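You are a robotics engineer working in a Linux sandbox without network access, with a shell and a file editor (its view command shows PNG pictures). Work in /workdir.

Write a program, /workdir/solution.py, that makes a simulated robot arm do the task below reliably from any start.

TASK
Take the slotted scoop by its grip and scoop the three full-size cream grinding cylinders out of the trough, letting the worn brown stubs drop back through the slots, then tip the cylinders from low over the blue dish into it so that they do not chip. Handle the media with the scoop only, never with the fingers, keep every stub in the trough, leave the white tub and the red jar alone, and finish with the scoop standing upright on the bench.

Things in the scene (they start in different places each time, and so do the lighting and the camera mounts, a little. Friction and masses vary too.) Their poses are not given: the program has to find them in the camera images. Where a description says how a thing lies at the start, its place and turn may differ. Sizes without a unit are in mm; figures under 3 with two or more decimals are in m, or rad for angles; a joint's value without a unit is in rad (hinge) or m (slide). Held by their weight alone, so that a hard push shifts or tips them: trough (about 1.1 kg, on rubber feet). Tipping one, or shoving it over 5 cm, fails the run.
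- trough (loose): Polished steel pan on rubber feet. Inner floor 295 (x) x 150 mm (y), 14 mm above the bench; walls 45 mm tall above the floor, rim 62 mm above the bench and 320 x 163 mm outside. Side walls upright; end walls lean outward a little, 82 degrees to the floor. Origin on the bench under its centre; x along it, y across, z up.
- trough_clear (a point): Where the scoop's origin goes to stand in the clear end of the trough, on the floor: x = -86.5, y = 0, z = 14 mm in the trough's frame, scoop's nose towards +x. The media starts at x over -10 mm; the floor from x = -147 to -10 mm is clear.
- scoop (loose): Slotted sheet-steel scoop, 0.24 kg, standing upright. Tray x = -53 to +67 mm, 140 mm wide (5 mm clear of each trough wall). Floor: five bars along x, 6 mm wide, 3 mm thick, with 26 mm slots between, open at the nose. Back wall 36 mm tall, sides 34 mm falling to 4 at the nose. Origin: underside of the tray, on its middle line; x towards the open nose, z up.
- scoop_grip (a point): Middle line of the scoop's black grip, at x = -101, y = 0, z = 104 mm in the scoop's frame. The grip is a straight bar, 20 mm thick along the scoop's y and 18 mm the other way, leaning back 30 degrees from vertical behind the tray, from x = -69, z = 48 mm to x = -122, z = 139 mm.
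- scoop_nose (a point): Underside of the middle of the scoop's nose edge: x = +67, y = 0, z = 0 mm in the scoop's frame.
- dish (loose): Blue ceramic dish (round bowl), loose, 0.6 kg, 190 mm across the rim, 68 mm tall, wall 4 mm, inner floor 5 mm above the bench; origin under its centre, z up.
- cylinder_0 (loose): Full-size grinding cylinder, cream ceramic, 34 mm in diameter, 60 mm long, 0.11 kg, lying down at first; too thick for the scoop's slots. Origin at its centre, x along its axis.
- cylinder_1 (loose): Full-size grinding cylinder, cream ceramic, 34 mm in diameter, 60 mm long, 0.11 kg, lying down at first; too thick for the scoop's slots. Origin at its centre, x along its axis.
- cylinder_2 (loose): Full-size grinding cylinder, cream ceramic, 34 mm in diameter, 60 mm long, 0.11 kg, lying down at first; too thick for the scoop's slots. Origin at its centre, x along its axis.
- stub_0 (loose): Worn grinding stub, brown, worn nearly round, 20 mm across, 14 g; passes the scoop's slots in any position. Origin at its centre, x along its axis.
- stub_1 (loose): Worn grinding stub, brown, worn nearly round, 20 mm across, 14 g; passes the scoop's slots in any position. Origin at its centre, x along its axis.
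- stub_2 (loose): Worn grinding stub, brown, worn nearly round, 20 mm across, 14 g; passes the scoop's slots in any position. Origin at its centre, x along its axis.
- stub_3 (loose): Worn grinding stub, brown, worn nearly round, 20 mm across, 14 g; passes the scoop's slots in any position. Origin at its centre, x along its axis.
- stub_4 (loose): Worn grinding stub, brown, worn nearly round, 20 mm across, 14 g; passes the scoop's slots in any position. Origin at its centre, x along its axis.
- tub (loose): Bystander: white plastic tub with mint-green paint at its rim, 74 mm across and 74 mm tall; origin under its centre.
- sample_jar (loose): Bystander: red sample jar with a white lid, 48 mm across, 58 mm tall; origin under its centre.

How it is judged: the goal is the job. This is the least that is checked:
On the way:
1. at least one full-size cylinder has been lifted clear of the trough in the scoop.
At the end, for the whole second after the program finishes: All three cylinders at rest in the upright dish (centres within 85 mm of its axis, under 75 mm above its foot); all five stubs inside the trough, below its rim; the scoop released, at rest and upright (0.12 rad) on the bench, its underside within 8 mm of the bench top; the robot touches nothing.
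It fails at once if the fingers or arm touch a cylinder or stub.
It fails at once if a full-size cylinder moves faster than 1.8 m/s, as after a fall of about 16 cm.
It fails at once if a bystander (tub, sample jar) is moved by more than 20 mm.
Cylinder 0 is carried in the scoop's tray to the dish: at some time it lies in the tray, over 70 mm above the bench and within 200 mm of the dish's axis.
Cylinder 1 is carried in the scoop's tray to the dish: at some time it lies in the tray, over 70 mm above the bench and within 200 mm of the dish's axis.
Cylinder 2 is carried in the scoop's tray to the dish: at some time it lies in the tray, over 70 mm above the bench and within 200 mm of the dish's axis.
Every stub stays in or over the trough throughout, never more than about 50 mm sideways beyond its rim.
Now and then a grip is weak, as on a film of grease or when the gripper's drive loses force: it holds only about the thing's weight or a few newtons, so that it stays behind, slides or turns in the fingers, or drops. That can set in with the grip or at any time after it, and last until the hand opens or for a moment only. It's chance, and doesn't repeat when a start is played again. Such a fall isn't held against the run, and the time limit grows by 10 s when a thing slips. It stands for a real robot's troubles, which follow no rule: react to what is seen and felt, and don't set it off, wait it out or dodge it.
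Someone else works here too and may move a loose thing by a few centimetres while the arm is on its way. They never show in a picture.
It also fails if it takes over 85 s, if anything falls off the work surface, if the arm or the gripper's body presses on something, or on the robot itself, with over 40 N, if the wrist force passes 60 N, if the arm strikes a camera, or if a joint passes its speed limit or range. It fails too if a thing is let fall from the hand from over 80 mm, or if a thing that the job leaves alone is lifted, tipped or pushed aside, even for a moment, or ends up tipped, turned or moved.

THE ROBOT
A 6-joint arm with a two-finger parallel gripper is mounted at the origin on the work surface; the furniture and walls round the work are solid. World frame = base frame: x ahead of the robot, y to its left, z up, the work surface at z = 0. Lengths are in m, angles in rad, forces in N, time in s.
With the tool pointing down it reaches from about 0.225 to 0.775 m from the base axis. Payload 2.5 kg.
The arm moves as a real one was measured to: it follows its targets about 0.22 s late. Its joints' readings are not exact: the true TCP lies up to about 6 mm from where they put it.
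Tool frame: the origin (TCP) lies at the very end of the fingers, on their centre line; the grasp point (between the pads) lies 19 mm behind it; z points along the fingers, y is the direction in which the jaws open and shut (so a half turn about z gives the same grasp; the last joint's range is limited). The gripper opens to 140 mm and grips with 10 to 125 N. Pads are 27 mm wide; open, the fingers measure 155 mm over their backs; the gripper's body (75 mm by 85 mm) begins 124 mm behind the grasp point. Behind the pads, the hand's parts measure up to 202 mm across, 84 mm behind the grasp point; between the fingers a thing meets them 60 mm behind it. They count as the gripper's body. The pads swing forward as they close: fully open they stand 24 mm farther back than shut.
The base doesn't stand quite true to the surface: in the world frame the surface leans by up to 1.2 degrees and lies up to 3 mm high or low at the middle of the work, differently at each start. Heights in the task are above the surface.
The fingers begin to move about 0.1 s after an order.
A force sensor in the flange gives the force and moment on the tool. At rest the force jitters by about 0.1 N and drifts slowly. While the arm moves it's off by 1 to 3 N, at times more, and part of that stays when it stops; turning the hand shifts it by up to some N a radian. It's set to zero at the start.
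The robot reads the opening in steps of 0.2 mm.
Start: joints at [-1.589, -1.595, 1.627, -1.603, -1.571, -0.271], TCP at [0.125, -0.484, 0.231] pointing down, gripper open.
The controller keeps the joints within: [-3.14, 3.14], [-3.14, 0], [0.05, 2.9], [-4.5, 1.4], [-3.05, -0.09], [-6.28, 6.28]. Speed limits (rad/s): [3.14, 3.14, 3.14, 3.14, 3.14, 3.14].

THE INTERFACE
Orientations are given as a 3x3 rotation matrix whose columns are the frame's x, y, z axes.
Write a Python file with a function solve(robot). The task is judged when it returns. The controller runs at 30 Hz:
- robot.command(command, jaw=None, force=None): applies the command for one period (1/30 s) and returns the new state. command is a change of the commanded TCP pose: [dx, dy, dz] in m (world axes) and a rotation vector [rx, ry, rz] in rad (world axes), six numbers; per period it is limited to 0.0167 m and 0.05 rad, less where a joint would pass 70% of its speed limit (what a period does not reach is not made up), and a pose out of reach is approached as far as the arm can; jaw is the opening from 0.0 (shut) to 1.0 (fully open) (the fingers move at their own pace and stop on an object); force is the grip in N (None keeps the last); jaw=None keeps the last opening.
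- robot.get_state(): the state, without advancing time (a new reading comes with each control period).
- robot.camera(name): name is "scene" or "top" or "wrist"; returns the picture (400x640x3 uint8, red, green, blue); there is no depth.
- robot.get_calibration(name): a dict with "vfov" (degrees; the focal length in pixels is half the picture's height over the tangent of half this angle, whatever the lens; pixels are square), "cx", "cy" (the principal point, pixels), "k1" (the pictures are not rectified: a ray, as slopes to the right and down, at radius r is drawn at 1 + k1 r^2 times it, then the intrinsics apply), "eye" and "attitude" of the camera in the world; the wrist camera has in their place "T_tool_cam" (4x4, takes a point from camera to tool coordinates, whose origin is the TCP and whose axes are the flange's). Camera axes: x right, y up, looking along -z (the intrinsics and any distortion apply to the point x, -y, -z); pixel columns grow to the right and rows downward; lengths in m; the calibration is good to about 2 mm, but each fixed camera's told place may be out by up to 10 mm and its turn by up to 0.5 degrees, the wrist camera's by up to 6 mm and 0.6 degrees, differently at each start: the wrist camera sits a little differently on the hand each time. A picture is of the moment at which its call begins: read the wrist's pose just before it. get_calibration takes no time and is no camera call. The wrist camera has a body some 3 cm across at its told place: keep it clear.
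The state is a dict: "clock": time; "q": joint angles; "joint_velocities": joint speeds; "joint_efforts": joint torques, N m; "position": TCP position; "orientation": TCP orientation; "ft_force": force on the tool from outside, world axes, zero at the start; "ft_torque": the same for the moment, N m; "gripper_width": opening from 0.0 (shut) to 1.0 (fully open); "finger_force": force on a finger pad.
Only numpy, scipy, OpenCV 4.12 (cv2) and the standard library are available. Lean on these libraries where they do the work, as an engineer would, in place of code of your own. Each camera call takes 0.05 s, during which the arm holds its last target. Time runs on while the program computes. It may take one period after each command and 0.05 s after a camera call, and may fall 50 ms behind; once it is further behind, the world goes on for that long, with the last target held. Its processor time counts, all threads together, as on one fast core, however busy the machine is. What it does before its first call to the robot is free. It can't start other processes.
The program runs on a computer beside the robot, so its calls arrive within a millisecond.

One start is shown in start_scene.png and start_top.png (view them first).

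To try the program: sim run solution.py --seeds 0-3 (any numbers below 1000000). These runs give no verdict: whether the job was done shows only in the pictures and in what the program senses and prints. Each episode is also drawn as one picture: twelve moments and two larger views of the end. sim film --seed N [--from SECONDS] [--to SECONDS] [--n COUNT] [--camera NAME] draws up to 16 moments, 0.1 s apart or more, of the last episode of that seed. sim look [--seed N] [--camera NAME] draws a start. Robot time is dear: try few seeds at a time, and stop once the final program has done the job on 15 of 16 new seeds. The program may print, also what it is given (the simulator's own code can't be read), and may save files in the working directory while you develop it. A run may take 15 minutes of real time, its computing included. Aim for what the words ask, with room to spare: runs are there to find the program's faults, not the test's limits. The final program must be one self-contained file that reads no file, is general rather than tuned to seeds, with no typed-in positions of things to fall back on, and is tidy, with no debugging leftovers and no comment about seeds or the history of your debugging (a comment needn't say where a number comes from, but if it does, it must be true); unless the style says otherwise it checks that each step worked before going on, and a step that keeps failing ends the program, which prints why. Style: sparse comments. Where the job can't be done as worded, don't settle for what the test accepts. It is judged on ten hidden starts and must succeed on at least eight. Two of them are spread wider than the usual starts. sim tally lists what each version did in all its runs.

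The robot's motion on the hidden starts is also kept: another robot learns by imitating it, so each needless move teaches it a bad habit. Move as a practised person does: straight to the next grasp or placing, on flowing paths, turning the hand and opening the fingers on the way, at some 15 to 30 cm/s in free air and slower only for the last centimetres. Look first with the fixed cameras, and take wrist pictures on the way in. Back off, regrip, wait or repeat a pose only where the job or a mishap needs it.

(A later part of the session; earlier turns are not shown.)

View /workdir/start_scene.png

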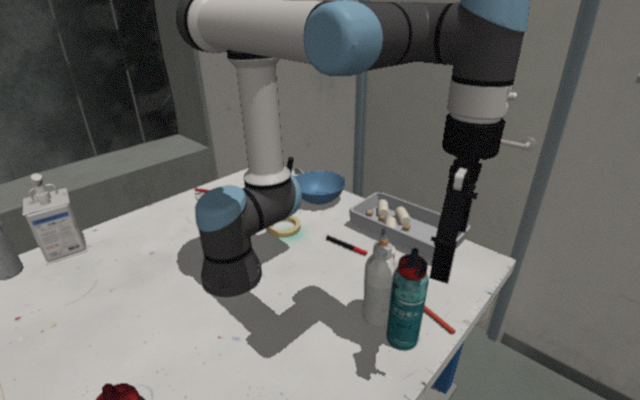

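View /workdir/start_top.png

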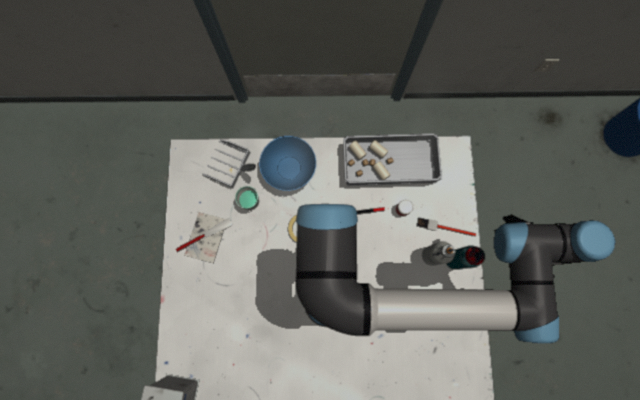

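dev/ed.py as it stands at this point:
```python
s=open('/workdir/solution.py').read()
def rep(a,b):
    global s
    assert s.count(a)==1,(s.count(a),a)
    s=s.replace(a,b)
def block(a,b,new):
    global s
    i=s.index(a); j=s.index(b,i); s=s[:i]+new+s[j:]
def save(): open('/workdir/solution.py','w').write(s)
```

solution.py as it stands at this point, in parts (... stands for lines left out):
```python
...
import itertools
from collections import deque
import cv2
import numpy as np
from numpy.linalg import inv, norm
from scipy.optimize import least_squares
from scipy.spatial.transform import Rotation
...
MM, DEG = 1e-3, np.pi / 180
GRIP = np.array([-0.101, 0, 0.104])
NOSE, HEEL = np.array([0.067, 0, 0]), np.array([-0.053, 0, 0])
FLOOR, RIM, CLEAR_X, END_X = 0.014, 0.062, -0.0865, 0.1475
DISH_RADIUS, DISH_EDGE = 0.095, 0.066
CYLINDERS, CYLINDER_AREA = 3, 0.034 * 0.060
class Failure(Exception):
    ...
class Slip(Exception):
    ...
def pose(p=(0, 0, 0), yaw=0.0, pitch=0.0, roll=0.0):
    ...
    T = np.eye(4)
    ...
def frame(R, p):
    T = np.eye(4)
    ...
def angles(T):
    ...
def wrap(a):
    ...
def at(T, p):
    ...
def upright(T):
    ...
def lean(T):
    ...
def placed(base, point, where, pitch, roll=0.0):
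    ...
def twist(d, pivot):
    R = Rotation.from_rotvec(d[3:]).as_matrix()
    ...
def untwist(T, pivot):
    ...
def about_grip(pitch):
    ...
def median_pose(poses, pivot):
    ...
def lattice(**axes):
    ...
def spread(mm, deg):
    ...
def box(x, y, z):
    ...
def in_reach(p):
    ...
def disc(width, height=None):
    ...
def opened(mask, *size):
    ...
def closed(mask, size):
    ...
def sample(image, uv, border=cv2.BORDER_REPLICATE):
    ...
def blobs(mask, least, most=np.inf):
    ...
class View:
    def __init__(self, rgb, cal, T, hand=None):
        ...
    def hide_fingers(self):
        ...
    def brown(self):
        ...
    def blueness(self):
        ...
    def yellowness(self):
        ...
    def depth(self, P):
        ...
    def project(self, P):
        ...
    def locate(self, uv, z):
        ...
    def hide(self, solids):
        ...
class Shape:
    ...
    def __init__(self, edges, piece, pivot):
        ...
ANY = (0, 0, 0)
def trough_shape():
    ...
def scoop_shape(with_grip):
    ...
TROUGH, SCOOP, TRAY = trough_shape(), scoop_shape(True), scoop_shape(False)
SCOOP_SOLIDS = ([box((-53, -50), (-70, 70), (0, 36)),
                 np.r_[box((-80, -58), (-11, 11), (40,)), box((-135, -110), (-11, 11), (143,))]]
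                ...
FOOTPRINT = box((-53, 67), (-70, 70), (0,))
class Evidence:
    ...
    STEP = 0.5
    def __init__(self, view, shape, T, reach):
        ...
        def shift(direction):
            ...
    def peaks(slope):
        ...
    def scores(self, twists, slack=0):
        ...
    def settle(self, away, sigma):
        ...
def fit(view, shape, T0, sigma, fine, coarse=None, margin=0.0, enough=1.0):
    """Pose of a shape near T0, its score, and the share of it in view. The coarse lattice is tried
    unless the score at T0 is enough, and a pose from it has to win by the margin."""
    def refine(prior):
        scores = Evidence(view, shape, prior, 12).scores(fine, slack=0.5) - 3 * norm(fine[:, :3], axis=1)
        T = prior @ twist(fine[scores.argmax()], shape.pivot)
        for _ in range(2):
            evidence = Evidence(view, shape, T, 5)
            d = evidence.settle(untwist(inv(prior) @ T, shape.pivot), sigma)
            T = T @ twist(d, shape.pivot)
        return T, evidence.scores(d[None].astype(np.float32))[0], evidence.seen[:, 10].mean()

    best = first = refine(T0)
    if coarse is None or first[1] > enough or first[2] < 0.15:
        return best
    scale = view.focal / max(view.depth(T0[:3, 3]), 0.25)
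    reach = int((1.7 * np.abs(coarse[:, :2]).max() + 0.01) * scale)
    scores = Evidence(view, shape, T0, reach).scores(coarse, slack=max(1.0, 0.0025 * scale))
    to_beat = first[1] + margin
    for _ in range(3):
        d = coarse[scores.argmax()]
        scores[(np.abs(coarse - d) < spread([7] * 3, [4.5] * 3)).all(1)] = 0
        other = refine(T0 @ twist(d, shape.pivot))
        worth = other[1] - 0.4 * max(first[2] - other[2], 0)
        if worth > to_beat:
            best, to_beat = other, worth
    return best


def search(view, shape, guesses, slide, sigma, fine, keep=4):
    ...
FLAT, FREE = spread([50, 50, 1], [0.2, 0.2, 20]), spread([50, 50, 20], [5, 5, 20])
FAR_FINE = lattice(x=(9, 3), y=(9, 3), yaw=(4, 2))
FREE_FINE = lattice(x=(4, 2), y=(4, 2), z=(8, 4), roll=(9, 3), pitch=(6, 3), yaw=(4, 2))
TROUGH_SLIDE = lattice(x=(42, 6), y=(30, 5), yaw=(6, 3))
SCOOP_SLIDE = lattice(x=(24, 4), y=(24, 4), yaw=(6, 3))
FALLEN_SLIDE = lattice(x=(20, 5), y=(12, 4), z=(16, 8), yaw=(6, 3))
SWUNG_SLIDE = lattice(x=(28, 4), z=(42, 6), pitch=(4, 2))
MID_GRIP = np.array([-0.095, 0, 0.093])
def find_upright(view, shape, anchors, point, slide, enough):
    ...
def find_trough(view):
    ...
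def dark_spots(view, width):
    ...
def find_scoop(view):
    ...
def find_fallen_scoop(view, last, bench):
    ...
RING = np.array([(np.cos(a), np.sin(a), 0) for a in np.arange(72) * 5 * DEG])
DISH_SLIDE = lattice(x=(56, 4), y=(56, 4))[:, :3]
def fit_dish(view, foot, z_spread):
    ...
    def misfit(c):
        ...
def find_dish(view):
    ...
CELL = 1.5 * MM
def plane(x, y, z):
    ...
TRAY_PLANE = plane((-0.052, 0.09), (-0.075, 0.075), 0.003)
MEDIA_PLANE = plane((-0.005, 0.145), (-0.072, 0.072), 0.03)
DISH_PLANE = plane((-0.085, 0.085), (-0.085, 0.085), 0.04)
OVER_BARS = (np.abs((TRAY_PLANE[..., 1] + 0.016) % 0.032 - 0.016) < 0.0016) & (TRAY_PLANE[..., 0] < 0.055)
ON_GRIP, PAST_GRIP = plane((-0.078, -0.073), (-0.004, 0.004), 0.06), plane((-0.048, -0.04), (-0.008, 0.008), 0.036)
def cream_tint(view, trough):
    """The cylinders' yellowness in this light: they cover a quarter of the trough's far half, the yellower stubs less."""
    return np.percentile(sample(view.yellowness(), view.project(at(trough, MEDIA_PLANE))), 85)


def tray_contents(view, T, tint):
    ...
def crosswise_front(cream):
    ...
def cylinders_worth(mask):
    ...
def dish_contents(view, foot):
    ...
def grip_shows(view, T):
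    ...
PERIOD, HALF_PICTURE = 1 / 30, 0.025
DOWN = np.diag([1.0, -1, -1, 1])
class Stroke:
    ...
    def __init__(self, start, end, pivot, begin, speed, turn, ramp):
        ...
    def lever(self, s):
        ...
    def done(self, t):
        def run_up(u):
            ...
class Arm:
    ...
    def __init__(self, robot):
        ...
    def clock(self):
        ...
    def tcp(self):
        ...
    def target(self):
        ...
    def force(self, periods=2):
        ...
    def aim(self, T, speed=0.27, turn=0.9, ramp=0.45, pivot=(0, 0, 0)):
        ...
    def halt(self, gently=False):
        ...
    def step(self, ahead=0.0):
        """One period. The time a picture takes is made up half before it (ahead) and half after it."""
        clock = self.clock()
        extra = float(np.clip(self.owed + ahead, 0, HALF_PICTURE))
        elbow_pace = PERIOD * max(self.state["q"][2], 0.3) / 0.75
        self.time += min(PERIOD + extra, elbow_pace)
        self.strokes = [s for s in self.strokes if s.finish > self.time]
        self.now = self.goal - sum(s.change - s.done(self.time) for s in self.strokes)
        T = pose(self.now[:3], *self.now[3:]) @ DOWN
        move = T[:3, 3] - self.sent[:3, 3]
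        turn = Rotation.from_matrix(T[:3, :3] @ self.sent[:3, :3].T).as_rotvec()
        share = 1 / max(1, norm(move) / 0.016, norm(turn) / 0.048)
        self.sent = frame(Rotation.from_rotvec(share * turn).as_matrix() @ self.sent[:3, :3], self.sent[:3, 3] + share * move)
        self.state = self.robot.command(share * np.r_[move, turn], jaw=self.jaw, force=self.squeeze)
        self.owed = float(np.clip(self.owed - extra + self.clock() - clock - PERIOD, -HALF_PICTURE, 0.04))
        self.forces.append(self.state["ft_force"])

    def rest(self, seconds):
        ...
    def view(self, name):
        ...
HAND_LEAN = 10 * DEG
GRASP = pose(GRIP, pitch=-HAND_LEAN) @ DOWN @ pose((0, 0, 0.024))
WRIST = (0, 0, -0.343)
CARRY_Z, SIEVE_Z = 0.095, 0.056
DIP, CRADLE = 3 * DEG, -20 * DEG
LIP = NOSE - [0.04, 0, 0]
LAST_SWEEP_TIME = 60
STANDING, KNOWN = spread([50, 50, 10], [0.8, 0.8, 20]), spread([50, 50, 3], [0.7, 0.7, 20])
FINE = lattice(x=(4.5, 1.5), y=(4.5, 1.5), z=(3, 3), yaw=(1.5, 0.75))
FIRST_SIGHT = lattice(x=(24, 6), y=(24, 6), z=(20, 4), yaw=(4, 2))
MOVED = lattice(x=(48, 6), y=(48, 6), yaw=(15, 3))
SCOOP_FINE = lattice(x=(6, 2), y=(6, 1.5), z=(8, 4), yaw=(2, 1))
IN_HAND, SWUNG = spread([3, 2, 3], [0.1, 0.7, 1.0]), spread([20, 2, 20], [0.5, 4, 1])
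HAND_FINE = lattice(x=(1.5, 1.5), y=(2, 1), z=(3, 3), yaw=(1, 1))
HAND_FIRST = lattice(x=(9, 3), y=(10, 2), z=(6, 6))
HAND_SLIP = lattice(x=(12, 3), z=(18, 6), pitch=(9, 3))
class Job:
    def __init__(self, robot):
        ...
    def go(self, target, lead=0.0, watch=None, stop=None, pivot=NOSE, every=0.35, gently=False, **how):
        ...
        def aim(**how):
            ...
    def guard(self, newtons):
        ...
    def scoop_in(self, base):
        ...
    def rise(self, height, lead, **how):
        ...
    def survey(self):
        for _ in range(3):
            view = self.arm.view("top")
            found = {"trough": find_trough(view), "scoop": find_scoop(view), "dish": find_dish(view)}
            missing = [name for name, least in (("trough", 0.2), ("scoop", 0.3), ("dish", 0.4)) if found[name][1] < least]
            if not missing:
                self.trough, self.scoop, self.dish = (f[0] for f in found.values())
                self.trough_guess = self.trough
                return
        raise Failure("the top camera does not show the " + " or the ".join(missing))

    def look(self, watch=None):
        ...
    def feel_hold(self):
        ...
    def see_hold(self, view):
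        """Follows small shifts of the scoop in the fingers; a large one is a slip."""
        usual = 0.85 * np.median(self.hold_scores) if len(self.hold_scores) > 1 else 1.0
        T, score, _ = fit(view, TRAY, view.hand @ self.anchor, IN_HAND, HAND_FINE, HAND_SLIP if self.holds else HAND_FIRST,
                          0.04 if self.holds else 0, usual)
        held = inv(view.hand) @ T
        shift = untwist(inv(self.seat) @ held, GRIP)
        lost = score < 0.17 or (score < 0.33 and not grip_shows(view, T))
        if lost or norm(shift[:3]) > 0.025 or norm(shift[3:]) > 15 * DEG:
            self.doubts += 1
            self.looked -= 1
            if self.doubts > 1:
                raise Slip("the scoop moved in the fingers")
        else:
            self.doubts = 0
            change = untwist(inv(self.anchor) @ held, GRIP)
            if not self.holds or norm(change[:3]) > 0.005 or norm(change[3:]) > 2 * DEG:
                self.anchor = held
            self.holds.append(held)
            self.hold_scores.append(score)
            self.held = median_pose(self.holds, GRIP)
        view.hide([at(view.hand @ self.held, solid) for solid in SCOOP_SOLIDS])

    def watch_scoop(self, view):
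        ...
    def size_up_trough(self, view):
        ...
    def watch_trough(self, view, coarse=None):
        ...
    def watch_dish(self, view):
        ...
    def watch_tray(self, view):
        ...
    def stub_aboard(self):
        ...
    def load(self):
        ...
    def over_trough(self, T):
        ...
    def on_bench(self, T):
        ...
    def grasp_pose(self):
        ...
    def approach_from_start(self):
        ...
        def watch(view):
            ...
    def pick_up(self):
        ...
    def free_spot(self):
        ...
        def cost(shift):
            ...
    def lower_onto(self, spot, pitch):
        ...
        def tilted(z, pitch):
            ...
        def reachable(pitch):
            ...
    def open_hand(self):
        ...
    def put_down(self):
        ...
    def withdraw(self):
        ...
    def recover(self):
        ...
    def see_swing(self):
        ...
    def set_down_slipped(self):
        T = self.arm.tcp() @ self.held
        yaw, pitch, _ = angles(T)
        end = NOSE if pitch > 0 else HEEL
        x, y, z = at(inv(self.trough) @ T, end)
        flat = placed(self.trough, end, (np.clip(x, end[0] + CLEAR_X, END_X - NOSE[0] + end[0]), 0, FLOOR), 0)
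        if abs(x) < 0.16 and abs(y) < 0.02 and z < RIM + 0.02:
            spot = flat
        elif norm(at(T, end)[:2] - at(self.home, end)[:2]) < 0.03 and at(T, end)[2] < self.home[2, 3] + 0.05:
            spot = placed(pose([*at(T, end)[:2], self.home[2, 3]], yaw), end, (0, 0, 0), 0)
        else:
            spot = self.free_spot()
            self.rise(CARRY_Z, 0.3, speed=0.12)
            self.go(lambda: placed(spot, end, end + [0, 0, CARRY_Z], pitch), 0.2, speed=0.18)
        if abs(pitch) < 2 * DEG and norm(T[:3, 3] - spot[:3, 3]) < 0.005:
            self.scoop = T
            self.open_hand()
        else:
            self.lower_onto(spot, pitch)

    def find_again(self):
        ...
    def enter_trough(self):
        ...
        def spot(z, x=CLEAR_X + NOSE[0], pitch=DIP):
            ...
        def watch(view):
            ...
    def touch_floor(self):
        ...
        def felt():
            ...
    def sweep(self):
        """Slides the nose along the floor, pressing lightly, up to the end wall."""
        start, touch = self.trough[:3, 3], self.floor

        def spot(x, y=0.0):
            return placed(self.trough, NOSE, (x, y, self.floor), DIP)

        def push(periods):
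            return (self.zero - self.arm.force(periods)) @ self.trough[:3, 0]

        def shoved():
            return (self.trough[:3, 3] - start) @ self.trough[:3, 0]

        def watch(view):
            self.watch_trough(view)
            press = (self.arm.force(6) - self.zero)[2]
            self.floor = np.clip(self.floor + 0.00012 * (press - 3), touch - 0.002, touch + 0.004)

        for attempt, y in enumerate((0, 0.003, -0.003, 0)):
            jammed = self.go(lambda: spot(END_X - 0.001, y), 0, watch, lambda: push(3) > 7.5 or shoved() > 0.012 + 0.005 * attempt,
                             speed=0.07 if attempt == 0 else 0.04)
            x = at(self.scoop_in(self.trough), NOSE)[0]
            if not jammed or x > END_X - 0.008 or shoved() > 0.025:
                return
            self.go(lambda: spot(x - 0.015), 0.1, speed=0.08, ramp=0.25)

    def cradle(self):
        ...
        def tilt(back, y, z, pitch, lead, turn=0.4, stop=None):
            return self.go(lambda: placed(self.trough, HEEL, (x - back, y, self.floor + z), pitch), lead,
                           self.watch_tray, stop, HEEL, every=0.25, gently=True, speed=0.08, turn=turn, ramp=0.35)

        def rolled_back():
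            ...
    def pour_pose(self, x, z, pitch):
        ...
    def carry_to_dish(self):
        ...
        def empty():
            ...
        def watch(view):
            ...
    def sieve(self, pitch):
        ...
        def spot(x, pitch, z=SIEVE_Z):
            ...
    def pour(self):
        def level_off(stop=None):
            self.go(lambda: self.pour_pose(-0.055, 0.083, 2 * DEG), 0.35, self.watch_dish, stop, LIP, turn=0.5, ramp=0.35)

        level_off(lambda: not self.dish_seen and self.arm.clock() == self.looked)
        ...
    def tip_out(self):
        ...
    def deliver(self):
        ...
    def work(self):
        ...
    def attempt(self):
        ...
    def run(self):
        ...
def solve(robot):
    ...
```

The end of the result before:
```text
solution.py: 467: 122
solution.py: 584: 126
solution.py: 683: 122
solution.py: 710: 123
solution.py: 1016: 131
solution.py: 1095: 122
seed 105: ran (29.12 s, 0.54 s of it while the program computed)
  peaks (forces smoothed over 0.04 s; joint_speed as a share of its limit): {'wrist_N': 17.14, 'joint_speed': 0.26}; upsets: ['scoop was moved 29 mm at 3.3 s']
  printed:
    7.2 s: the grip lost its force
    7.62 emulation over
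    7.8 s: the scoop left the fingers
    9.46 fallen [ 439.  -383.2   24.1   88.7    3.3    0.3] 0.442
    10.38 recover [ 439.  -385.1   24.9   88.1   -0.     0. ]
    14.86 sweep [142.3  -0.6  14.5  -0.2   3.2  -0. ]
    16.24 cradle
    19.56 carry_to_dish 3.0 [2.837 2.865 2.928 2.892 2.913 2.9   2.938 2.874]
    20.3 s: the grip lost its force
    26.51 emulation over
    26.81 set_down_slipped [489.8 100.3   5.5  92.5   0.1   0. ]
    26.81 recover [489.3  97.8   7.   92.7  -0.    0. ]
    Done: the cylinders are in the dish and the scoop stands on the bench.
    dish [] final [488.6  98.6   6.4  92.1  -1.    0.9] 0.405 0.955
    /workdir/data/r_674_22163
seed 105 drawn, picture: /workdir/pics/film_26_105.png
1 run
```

```bash
cd /workdir && awk '$1>9 && $1<15.2' data/r_674_22163.txt | cut -c1-150; python3 dev/plot.py data/r_674_22163.pkl 7 28 24; sim tally | tail -2
```

View /workdir/m.png

View /workdir/pics/film_26_105.png

```text
9.46 fallen [ 439.  -383.2   24.1   88.7    3.3    0.3] 0.442
10.03 watch_scoop [ 439.  -385.1   24.9   88.1   -0.2    0.1] 0.392 0.955
10.38 recover [ 439.  -385.1   24.9   88.1   -0.     0. ]
10.41 watch_scoop [ 439.  -385.    24.9   88.2   -0.2    0. ] 0.405 0.955
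10.72 watch_scoop [ 439.  -385.3   25.1   88.2   -0.2    0. ] 0.394 0.955
11.04 watch_scoop [ 439.  -385.4   24.6   88.    -0.3    0.1] 0.385 0.955
11.36 watch_scoop [ 438.9 -386.4   24.6   87.9   -0.1    0.2] 0.356 0.955
11.97 see_hold [-0.474 -3.544 -0.381  0.007 -0.049  0.159] 0.313 0.0
11.97 watch_trough [ 438.6 -299.2    9.6   90.3    0.2    0.6] 0.562 0.446 [-20.9  -5.7  15.1  -2.3  -0.3  -0.6]
12.39 see_hold [-0.505 -3.809 -0.31   0.009 -0.046  0.264] 0.341 0.0
12.39 watch_trough [ 438.5 -299.2    9.7   90.3    0.1    0.5] 0.549 0.448 [-17.   -4.4  15.   -2.2   0.1  -0.6]
12.81 see_hold [-0.537 -4.074 -0.238  0.007 -0.043  0.37 ] 0.338 0.0
12.81 watch_trough [ 438.6 -298.8    9.7   90.3    0.1    0.5] 0.634 0.463 [ 7.9 -2.2 15.1 -1.9  0.6 -0.4]
13.19 see_hold [-0.532 -4.459 -0.199  0.007 -0.03   0.621] 0.322 0.0
13.19 watch_trough [ 438.6 -298.6    9.6   90.3    0.1    0.6] 0.622 0.453 [34.  -1.4 15.  -1.4  1.  -0.4]
13.61 see_hold [-0.281 -4.463 -0.187  0.006 -0.03   0.621] 0.34 0.0
13.61 watch_trough [ 438.7 -297.9    9.3   90.3    0.2    0.5] 0.621 0.382 [62.3 -1.2 14.8 -1.1  1.5 -0.3]
14.03 see_hold [-0.219 -4.456 -0.01   0.007 -0.219  0.621] 0.344 0.0
14.03 watch_trough [ 438.8 -298.4    9.2   90.3    0.1    0.4] 0.618 0.433 [91.8 -1.1 15.1 -0.8  1.9 -0.1]
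14.44 see_hold [-0.042 -4.576  0.01   0.007 -0.241  0.557] 0.353 0.0
14.44 watch_trough [ 438.9 -298.1    8.9   90.4    0.     0.3] 0.619 0.586 [119.6  -1.   14.9  -0.5   2.6  -0. ]
14.86 see_hold [-0.045 -4.298  0.34   0.009 -0.219  0.381] 0.375 0.0
14.86 watch_trough [ 438.9 -298.2    8.9   90.3   -0.1    0.3] 0.598 0.631 [142.3  -0.6  14.5  -0.2   3.2  -0. ]
14.86 sweep [142.3  -0.6  14.5  -0.2   3.2  -0. ]
15.18 see_hold [-0.189 -4.519  0.34   0.008 -0.064  0.504] 0.372 0.0
15.18 watch_tray [] 0.0 0.044
version 16, dev/runB.py: 1 runs, on seeds 105; peak wrist force 17 N, highest fall 35 mm, largest shift of a thing to be left alone 0 mm
The program as it stands hasn't run.
```

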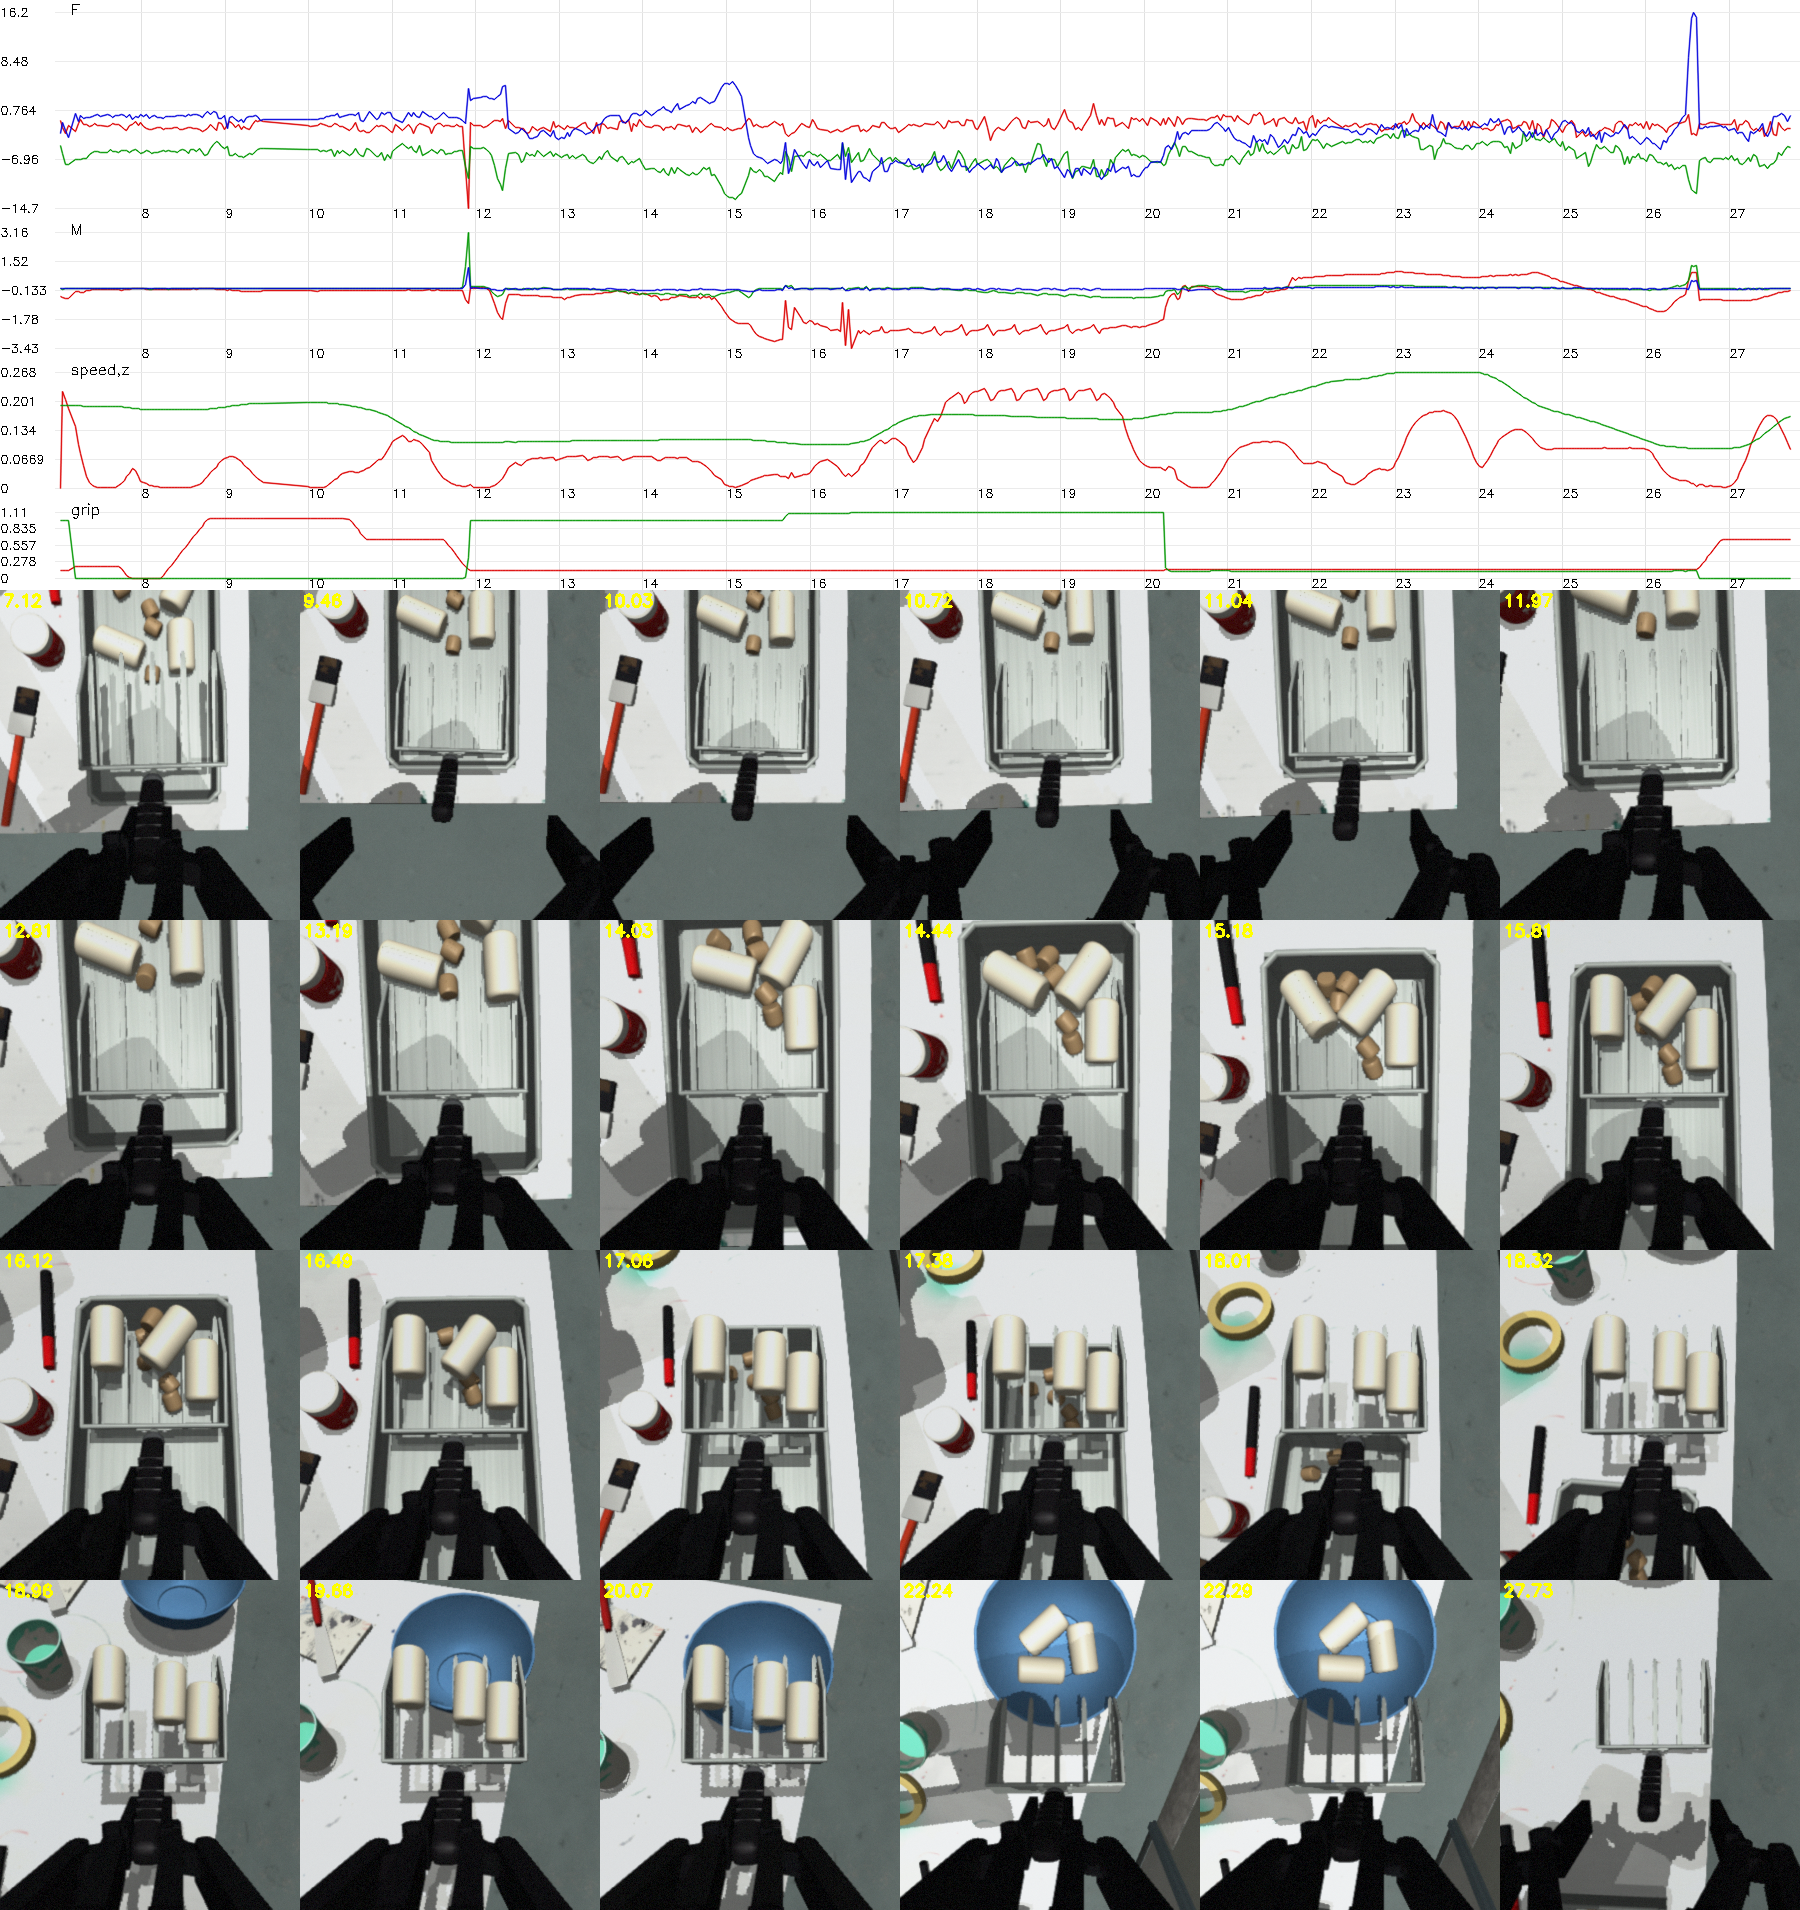

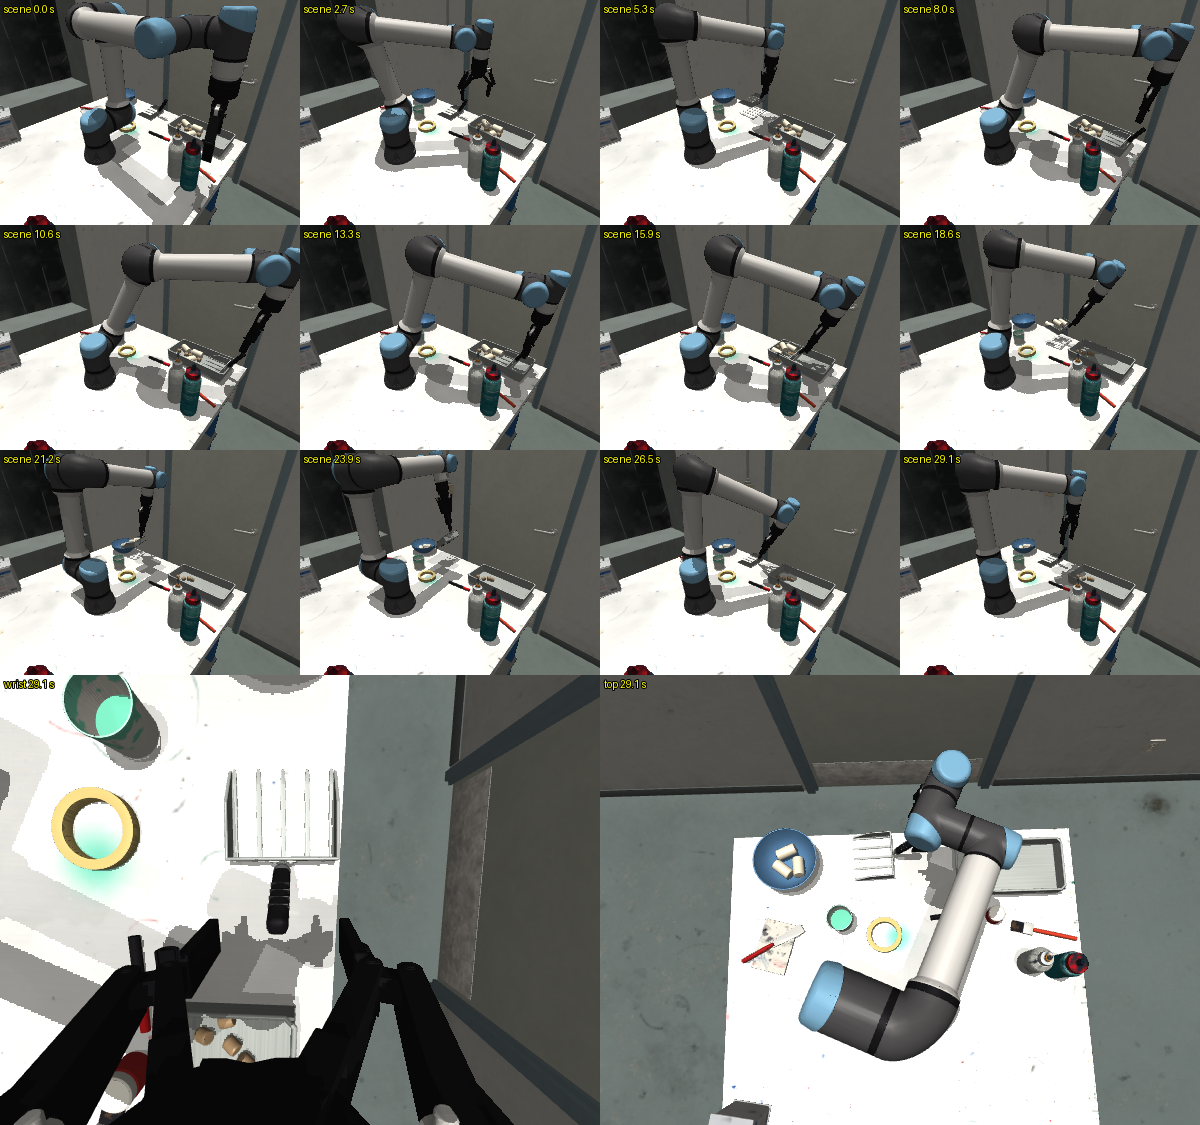

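```bash
cd /workdir && cat > /tmp/e7.py <<'EOF'
import sys; sys.path.insert(0,'dev')
from ed import *
rep("if abs(x) < 0.16 and abs(y) < 0.02 and z < RIM + 0.02:", "if abs(x) < 0.16 and abs(y) < 0.02 and (z < RIM + 0.02 or self.laden):")
rep('''    """The cylinders' yellowness in this light: they cover a quarter of the trough's far half, the yellower stubs less."""''',
    '''    """The cylinders' yellowness in this light: they cover a quarter of the far half, the yellower stubs less."""''')
rep('''        self.sent = frame(Rotation.from_rotvec(share * turn).as_matrix() @ self.sent[:3, :3], self.sent[:3, 3] + share * move)
        self.state = self.robot.command(share * np.r_[move, turn], jaw=self.jaw, force=self.squeeze)
''','''        command = share * np.r_[move, turn]
        self.sent = twist(command, self.sent[:3, 3]) @ self.sent
        self.state = self.robot.command(command, jaw=self.jaw, force=self.squeeze)
''')
rep('''        for _ in range(3):
            view = self.arm.view("top")
            found = {"trough": find_trough(view), "scoop": find_scoop(view), "dish": find_dish(view)}
            missing = [name for name, least in (("trough", 0.2), ("scoop", 0.3), ("dish", 0.4)) if found[name][1] < least]
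''','''        least = {"trough": 0.2, "scoop": 0.3, "dish": 0.4}
        for _ in range(3):
            view = self.arm.view("top")
            found = {"trough": find_trough(view), "scoop": find_scoop(view), "dish": find_dish(view)}
            missing = [name for name in found if found[name][1] < least[name]]
''')
rep('''        T, score, _ = fit(view, TRAY, view.hand @ self.anchor, IN_HAND, HAND_FINE, HAND_SLIP if self.holds else HAND_FIRST,
                          0.04 if self.holds else 0, usual)
''','''        coarse, margin = (HAND_SLIP, 0.04) if self.holds else (HAND_FIRST, 0)
        T, score, _ = fit(view, TRAY, view.hand @ self.anchor, IN_HAND, HAND_FINE, coarse, margin, usual)
''')
rep('''            jammed = self.go(lambda: spot(END_X - 0.001, y), 0, watch, lambda: push(3) > 7.5 or shoved() > 0.012 + 0.005 * attempt,
                             speed=0.07 if attempt == 0 else 0.04)
''','''            jammed = self.go(lambda: spot(END_X - 0.001, y), 0, watch,
                             lambda: push() > 7.5 or shoved() > 0.012 + 0.005 * attempt,
                             speed=0.07 if attempt == 0 else 0.04)
''')
rep('''        def push(periods):
            return (self.zero - self.arm.force(periods))''','''        def push():
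            return (self.zero - self.arm.force(3))''')
rep('''            self.go(lambda: self.pour_pose(-0.055, 0.083, 2 * DEG), 0.35, self.watch_dish, stop, LIP, turn=0.5, ramp=0.35)
''','''            self.go(lambda: self.pour_pose(-0.055, 0.083, 2 * DEG), 0.35, self.watch_dish, stop,
                    pivot=LIP, turn=0.5, ramp=0.35)
''')
rep("self.watch_tray, stop, HEEL, every=0.25, gently=True, speed=0.08, turn=turn, ramp=0.35)","self.watch_tray, stop, pivot=HEEL, every=0.25, gently=True, speed=0.08, turn=turn, ramp=0.35)")
save()
EOF
python3 /tmp/e7.py; awk 'length>120{print FILENAME": "FNR": "length}' solution.py; python3 - <<'EOF'
import ast,re
s=open('/workdir/solution.py').read();t=ast.parse(s)
names=set()
for n in ast.walk(t):
    if isinstance(n,(ast.FunctionDef,ast.ClassDef)): names.add(n.name)
    if isinstance(n,ast.Name) and isinstance(n.ctx,ast.Store): names.add(n.id)
    if isinstance(n,ast.Attribute) and isinstance(n.ctx,ast.Store): names.add(n.attr)
print([n for n in names if len(re.findall(r'\b'+n+r'\b',s))<2])
EOF
sed -n 600,700p solution.py; sim run solution.py --seeds 1001-1004
```

```text
[]
        return View(self.robot.camera(name), cal, hand @ cal["T_tool_cam"], hand)


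# ---------------------------------------------------------------- the job

# The hand's pose in the scoop's frame: leaning back a little, with the wrist camera over the tray.
HAND_LEAN = 10 * DEG
GRASP = pose(GRIP, pitch=-HAND_LEAN) @ DOWN @ pose((0, 0, 0.024))
WRIST = (0, 0, -0.343)
CARRY_Z, SIEVE_Z = 0.095, 0.056
DIP, CRADLE = 3 * DEG, -20 * DEG
LIP = NOSE - [0.04, 0, 0]
LAST_SWEEP_TIME = 60

STANDING, KNOWN = spread([50, 50, 10], [0.8, 0.8, 20]), spread([50, 50, 3], [0.7, 0.7, 20])
FINE = lattice(x=(4.5, 1.5), y=(4.5, 1.5), z=(3, 3), yaw=(1.5, 0.75))
FIRST_SIGHT = lattice(x=(24, 6), y=(24, 6), z=(20, 4), yaw=(4, 2))
MOVED = lattice(x=(48, 6), y=(48, 6), yaw=(15, 3))
SCOOP_FINE = lattice(x=(6, 2), y=(6, 1.5), z=(8, 4), yaw=(2, 1))
IN_HAND, SWUNG = spread([3, 2, 3], [0.1, 0.7, 1.0]), spread([20, 2, 20], [0.5, 4, 1])
HAND_FINE = lattice(x=(1.5, 1.5), y=(2, 1), z=(3, 3), yaw=(1, 1))
HAND_FIRST = lattice(x=(9, 3), y=(10, 2), z=(6, 6))
HAND_SLIP = lattice(x=(12, 3), z=(18, 6), pitch=(9, 3))


class Job:
    def __init__(self, robot):
        self.arm = Arm(robot)
        self.trough = self.trough_guess = self.scoop = self.dish = None
        self.scoop_seen = self.trough_seen = self.dish_seen = False
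        self.sightings, self.tints, self.tint = [], [], 0.07
        # Where the scoop first stood; its pose in the hand now, when gripped, and as the prior for the next fit.
        self.home = self.held = self.seat = self.anchor = None
        self.holds, self.hold_scores, self.doubts = deque(maxlen=3), deque(maxlen=8), 0
        self.browns, self.loads, self.front = deque(maxlen=3), [], HEEL[0]
        self.zero, self.floor, self.looked = np.zeros(3), FLOOR, 0.0
        self.laden, self.delivered, self.trouble = False, 0, None

    # ---- moving

    def go(self, target, lead=0.0, watch=None, stop=None, pivot=NOSE, every=0.35, gently=False, **how):
        """Moves the scoop (or the empty hand, as if it held it) to target(), which follows what is seen.
        Returns `lead` seconds before the end so that the next move blends in, or True once stop() holds."""
        arm = self.arm

        def aim(**how):
            held = inv(GRASP) if self.held is None else self.held
            return arm.aim(target() @ inv(held), pivot=at(held, pivot), **how)

        finish, patience = aim(**how), 4
        while finish - arm.time > lead:
            due = (watch or self.seat is not None) and arm.clock() - self.looked > every
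            arm.step(HALF_PICTURE if due else 0)
            self.feel_hold()
            if due:
                self.look(watch)
                before = arm.goal
                done = aim(speed=0.15, ramp=0.2)
                if norm(arm.goal[:3] - before[:3]) > 0.005 and patience and done > finish:
                    finish, patience = done, patience - 1
            if stop and stop():
                arm.halt(gently)
                return True
        return False

    def guard(self, newtons):
        zero = self.arm.force(12)
        return lambda: norm(self.arm.force() - zero) > newtons

    def scoop_in(self, base):
        return inv(base) @ self.arm.tcp() @ self.held

    def rise(self, height, lead, **how):
        """Straight up, until the scoop's lowest corner is that far above the bench."""
        T = self.arm.target() @ self.held
        T[2, 3] += max(self.home[2, 3] + height - at(T, FOOTPRINT)[:, 2].min(), 0)
        self.go(lambda: T, lead, **how)

    # ---- watching

    def survey(self):
        least = {"trough": 0.2, "scoop": 0.3, "dish": 0.4}
        for _ in range(3):
            view = self.arm.view("top")
            found = {"trough": find_trough(view), "scoop": find_scoop(view), "dish": find_dish(view)}
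            missing = [name for name in found if found[name][1] < least[name]]
            if not missing:
                self.trough, self.scoop, self.dish = (f[0] for f in found.values())
                self.trough_guess = self.trough
                return
        raise Failure("the top camera does not show the " + " or the ".join(missing))

    def look(self, watch=None):
        self.looked = self.arm.clock()
        view = self.arm.view("wrist")
        if self.seat is not None:
            self.see_hold(view)
        view.hide_fingers()
        if watch:
            watch(view)
        return view
seed 1001: ran (23.76 s, 0.06 s of it while the program computed)
  peaks (forces smoothed over 0.04 s; joint_speed as a share of its limit): {'wrist_N': 42.16, 'joint_speed': 0.34}; upsets: ['scoop was moved 31 mm at 2.9 s']
  printed:
    Done: the cylinders are in the dish and the scoop stands on the bench.
seed 1002: ran (24.75 s)
  peaks (forces smoothed over 0.04 s; joint_speed as a share of its limit): {'wrist_N': 11.97, 'joint_speed': 0.31}
  printed:
    Done: the cylinders are in the dish and the scoop stands on the bench.
seed 1003: ran (24.55 s)
  peaks (forces smoothed over 0.04 s; joint_speed as a share of its limit): {'wrist_N': 22.57, 'joint_speed': 0.3}; upsets: ['scoop was moved 34 mm at 2.7 s']
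  printed:
    Done: the cylinders are in the dish and the scoop stands on the bench.
seed 1004: ran (26.77 s, 0.13 s of it while the program computed)
  peaks (forces smoothed over 0.04 s; joint_speed as a share of its limit): {'wrist_N': 8.98, 'joint_speed': 0.28}; upsets: ['scoop was moved 32 mm at 3.4 s']
  printed:
    Done: the cylinders are in the dish and the scoop stands on the bench.
seed 1001 drawn, picture: /workdir/pics/film_30_1001.png
seed 1002 drawn, picture: /workdir/pics/film_30_1002.png
seed 1003 drawn, picture: /workdir/pics/film_30_1003.png
seed 1004 drawn, picture: /workdir/pics/film_30_1004.png
4 run
```

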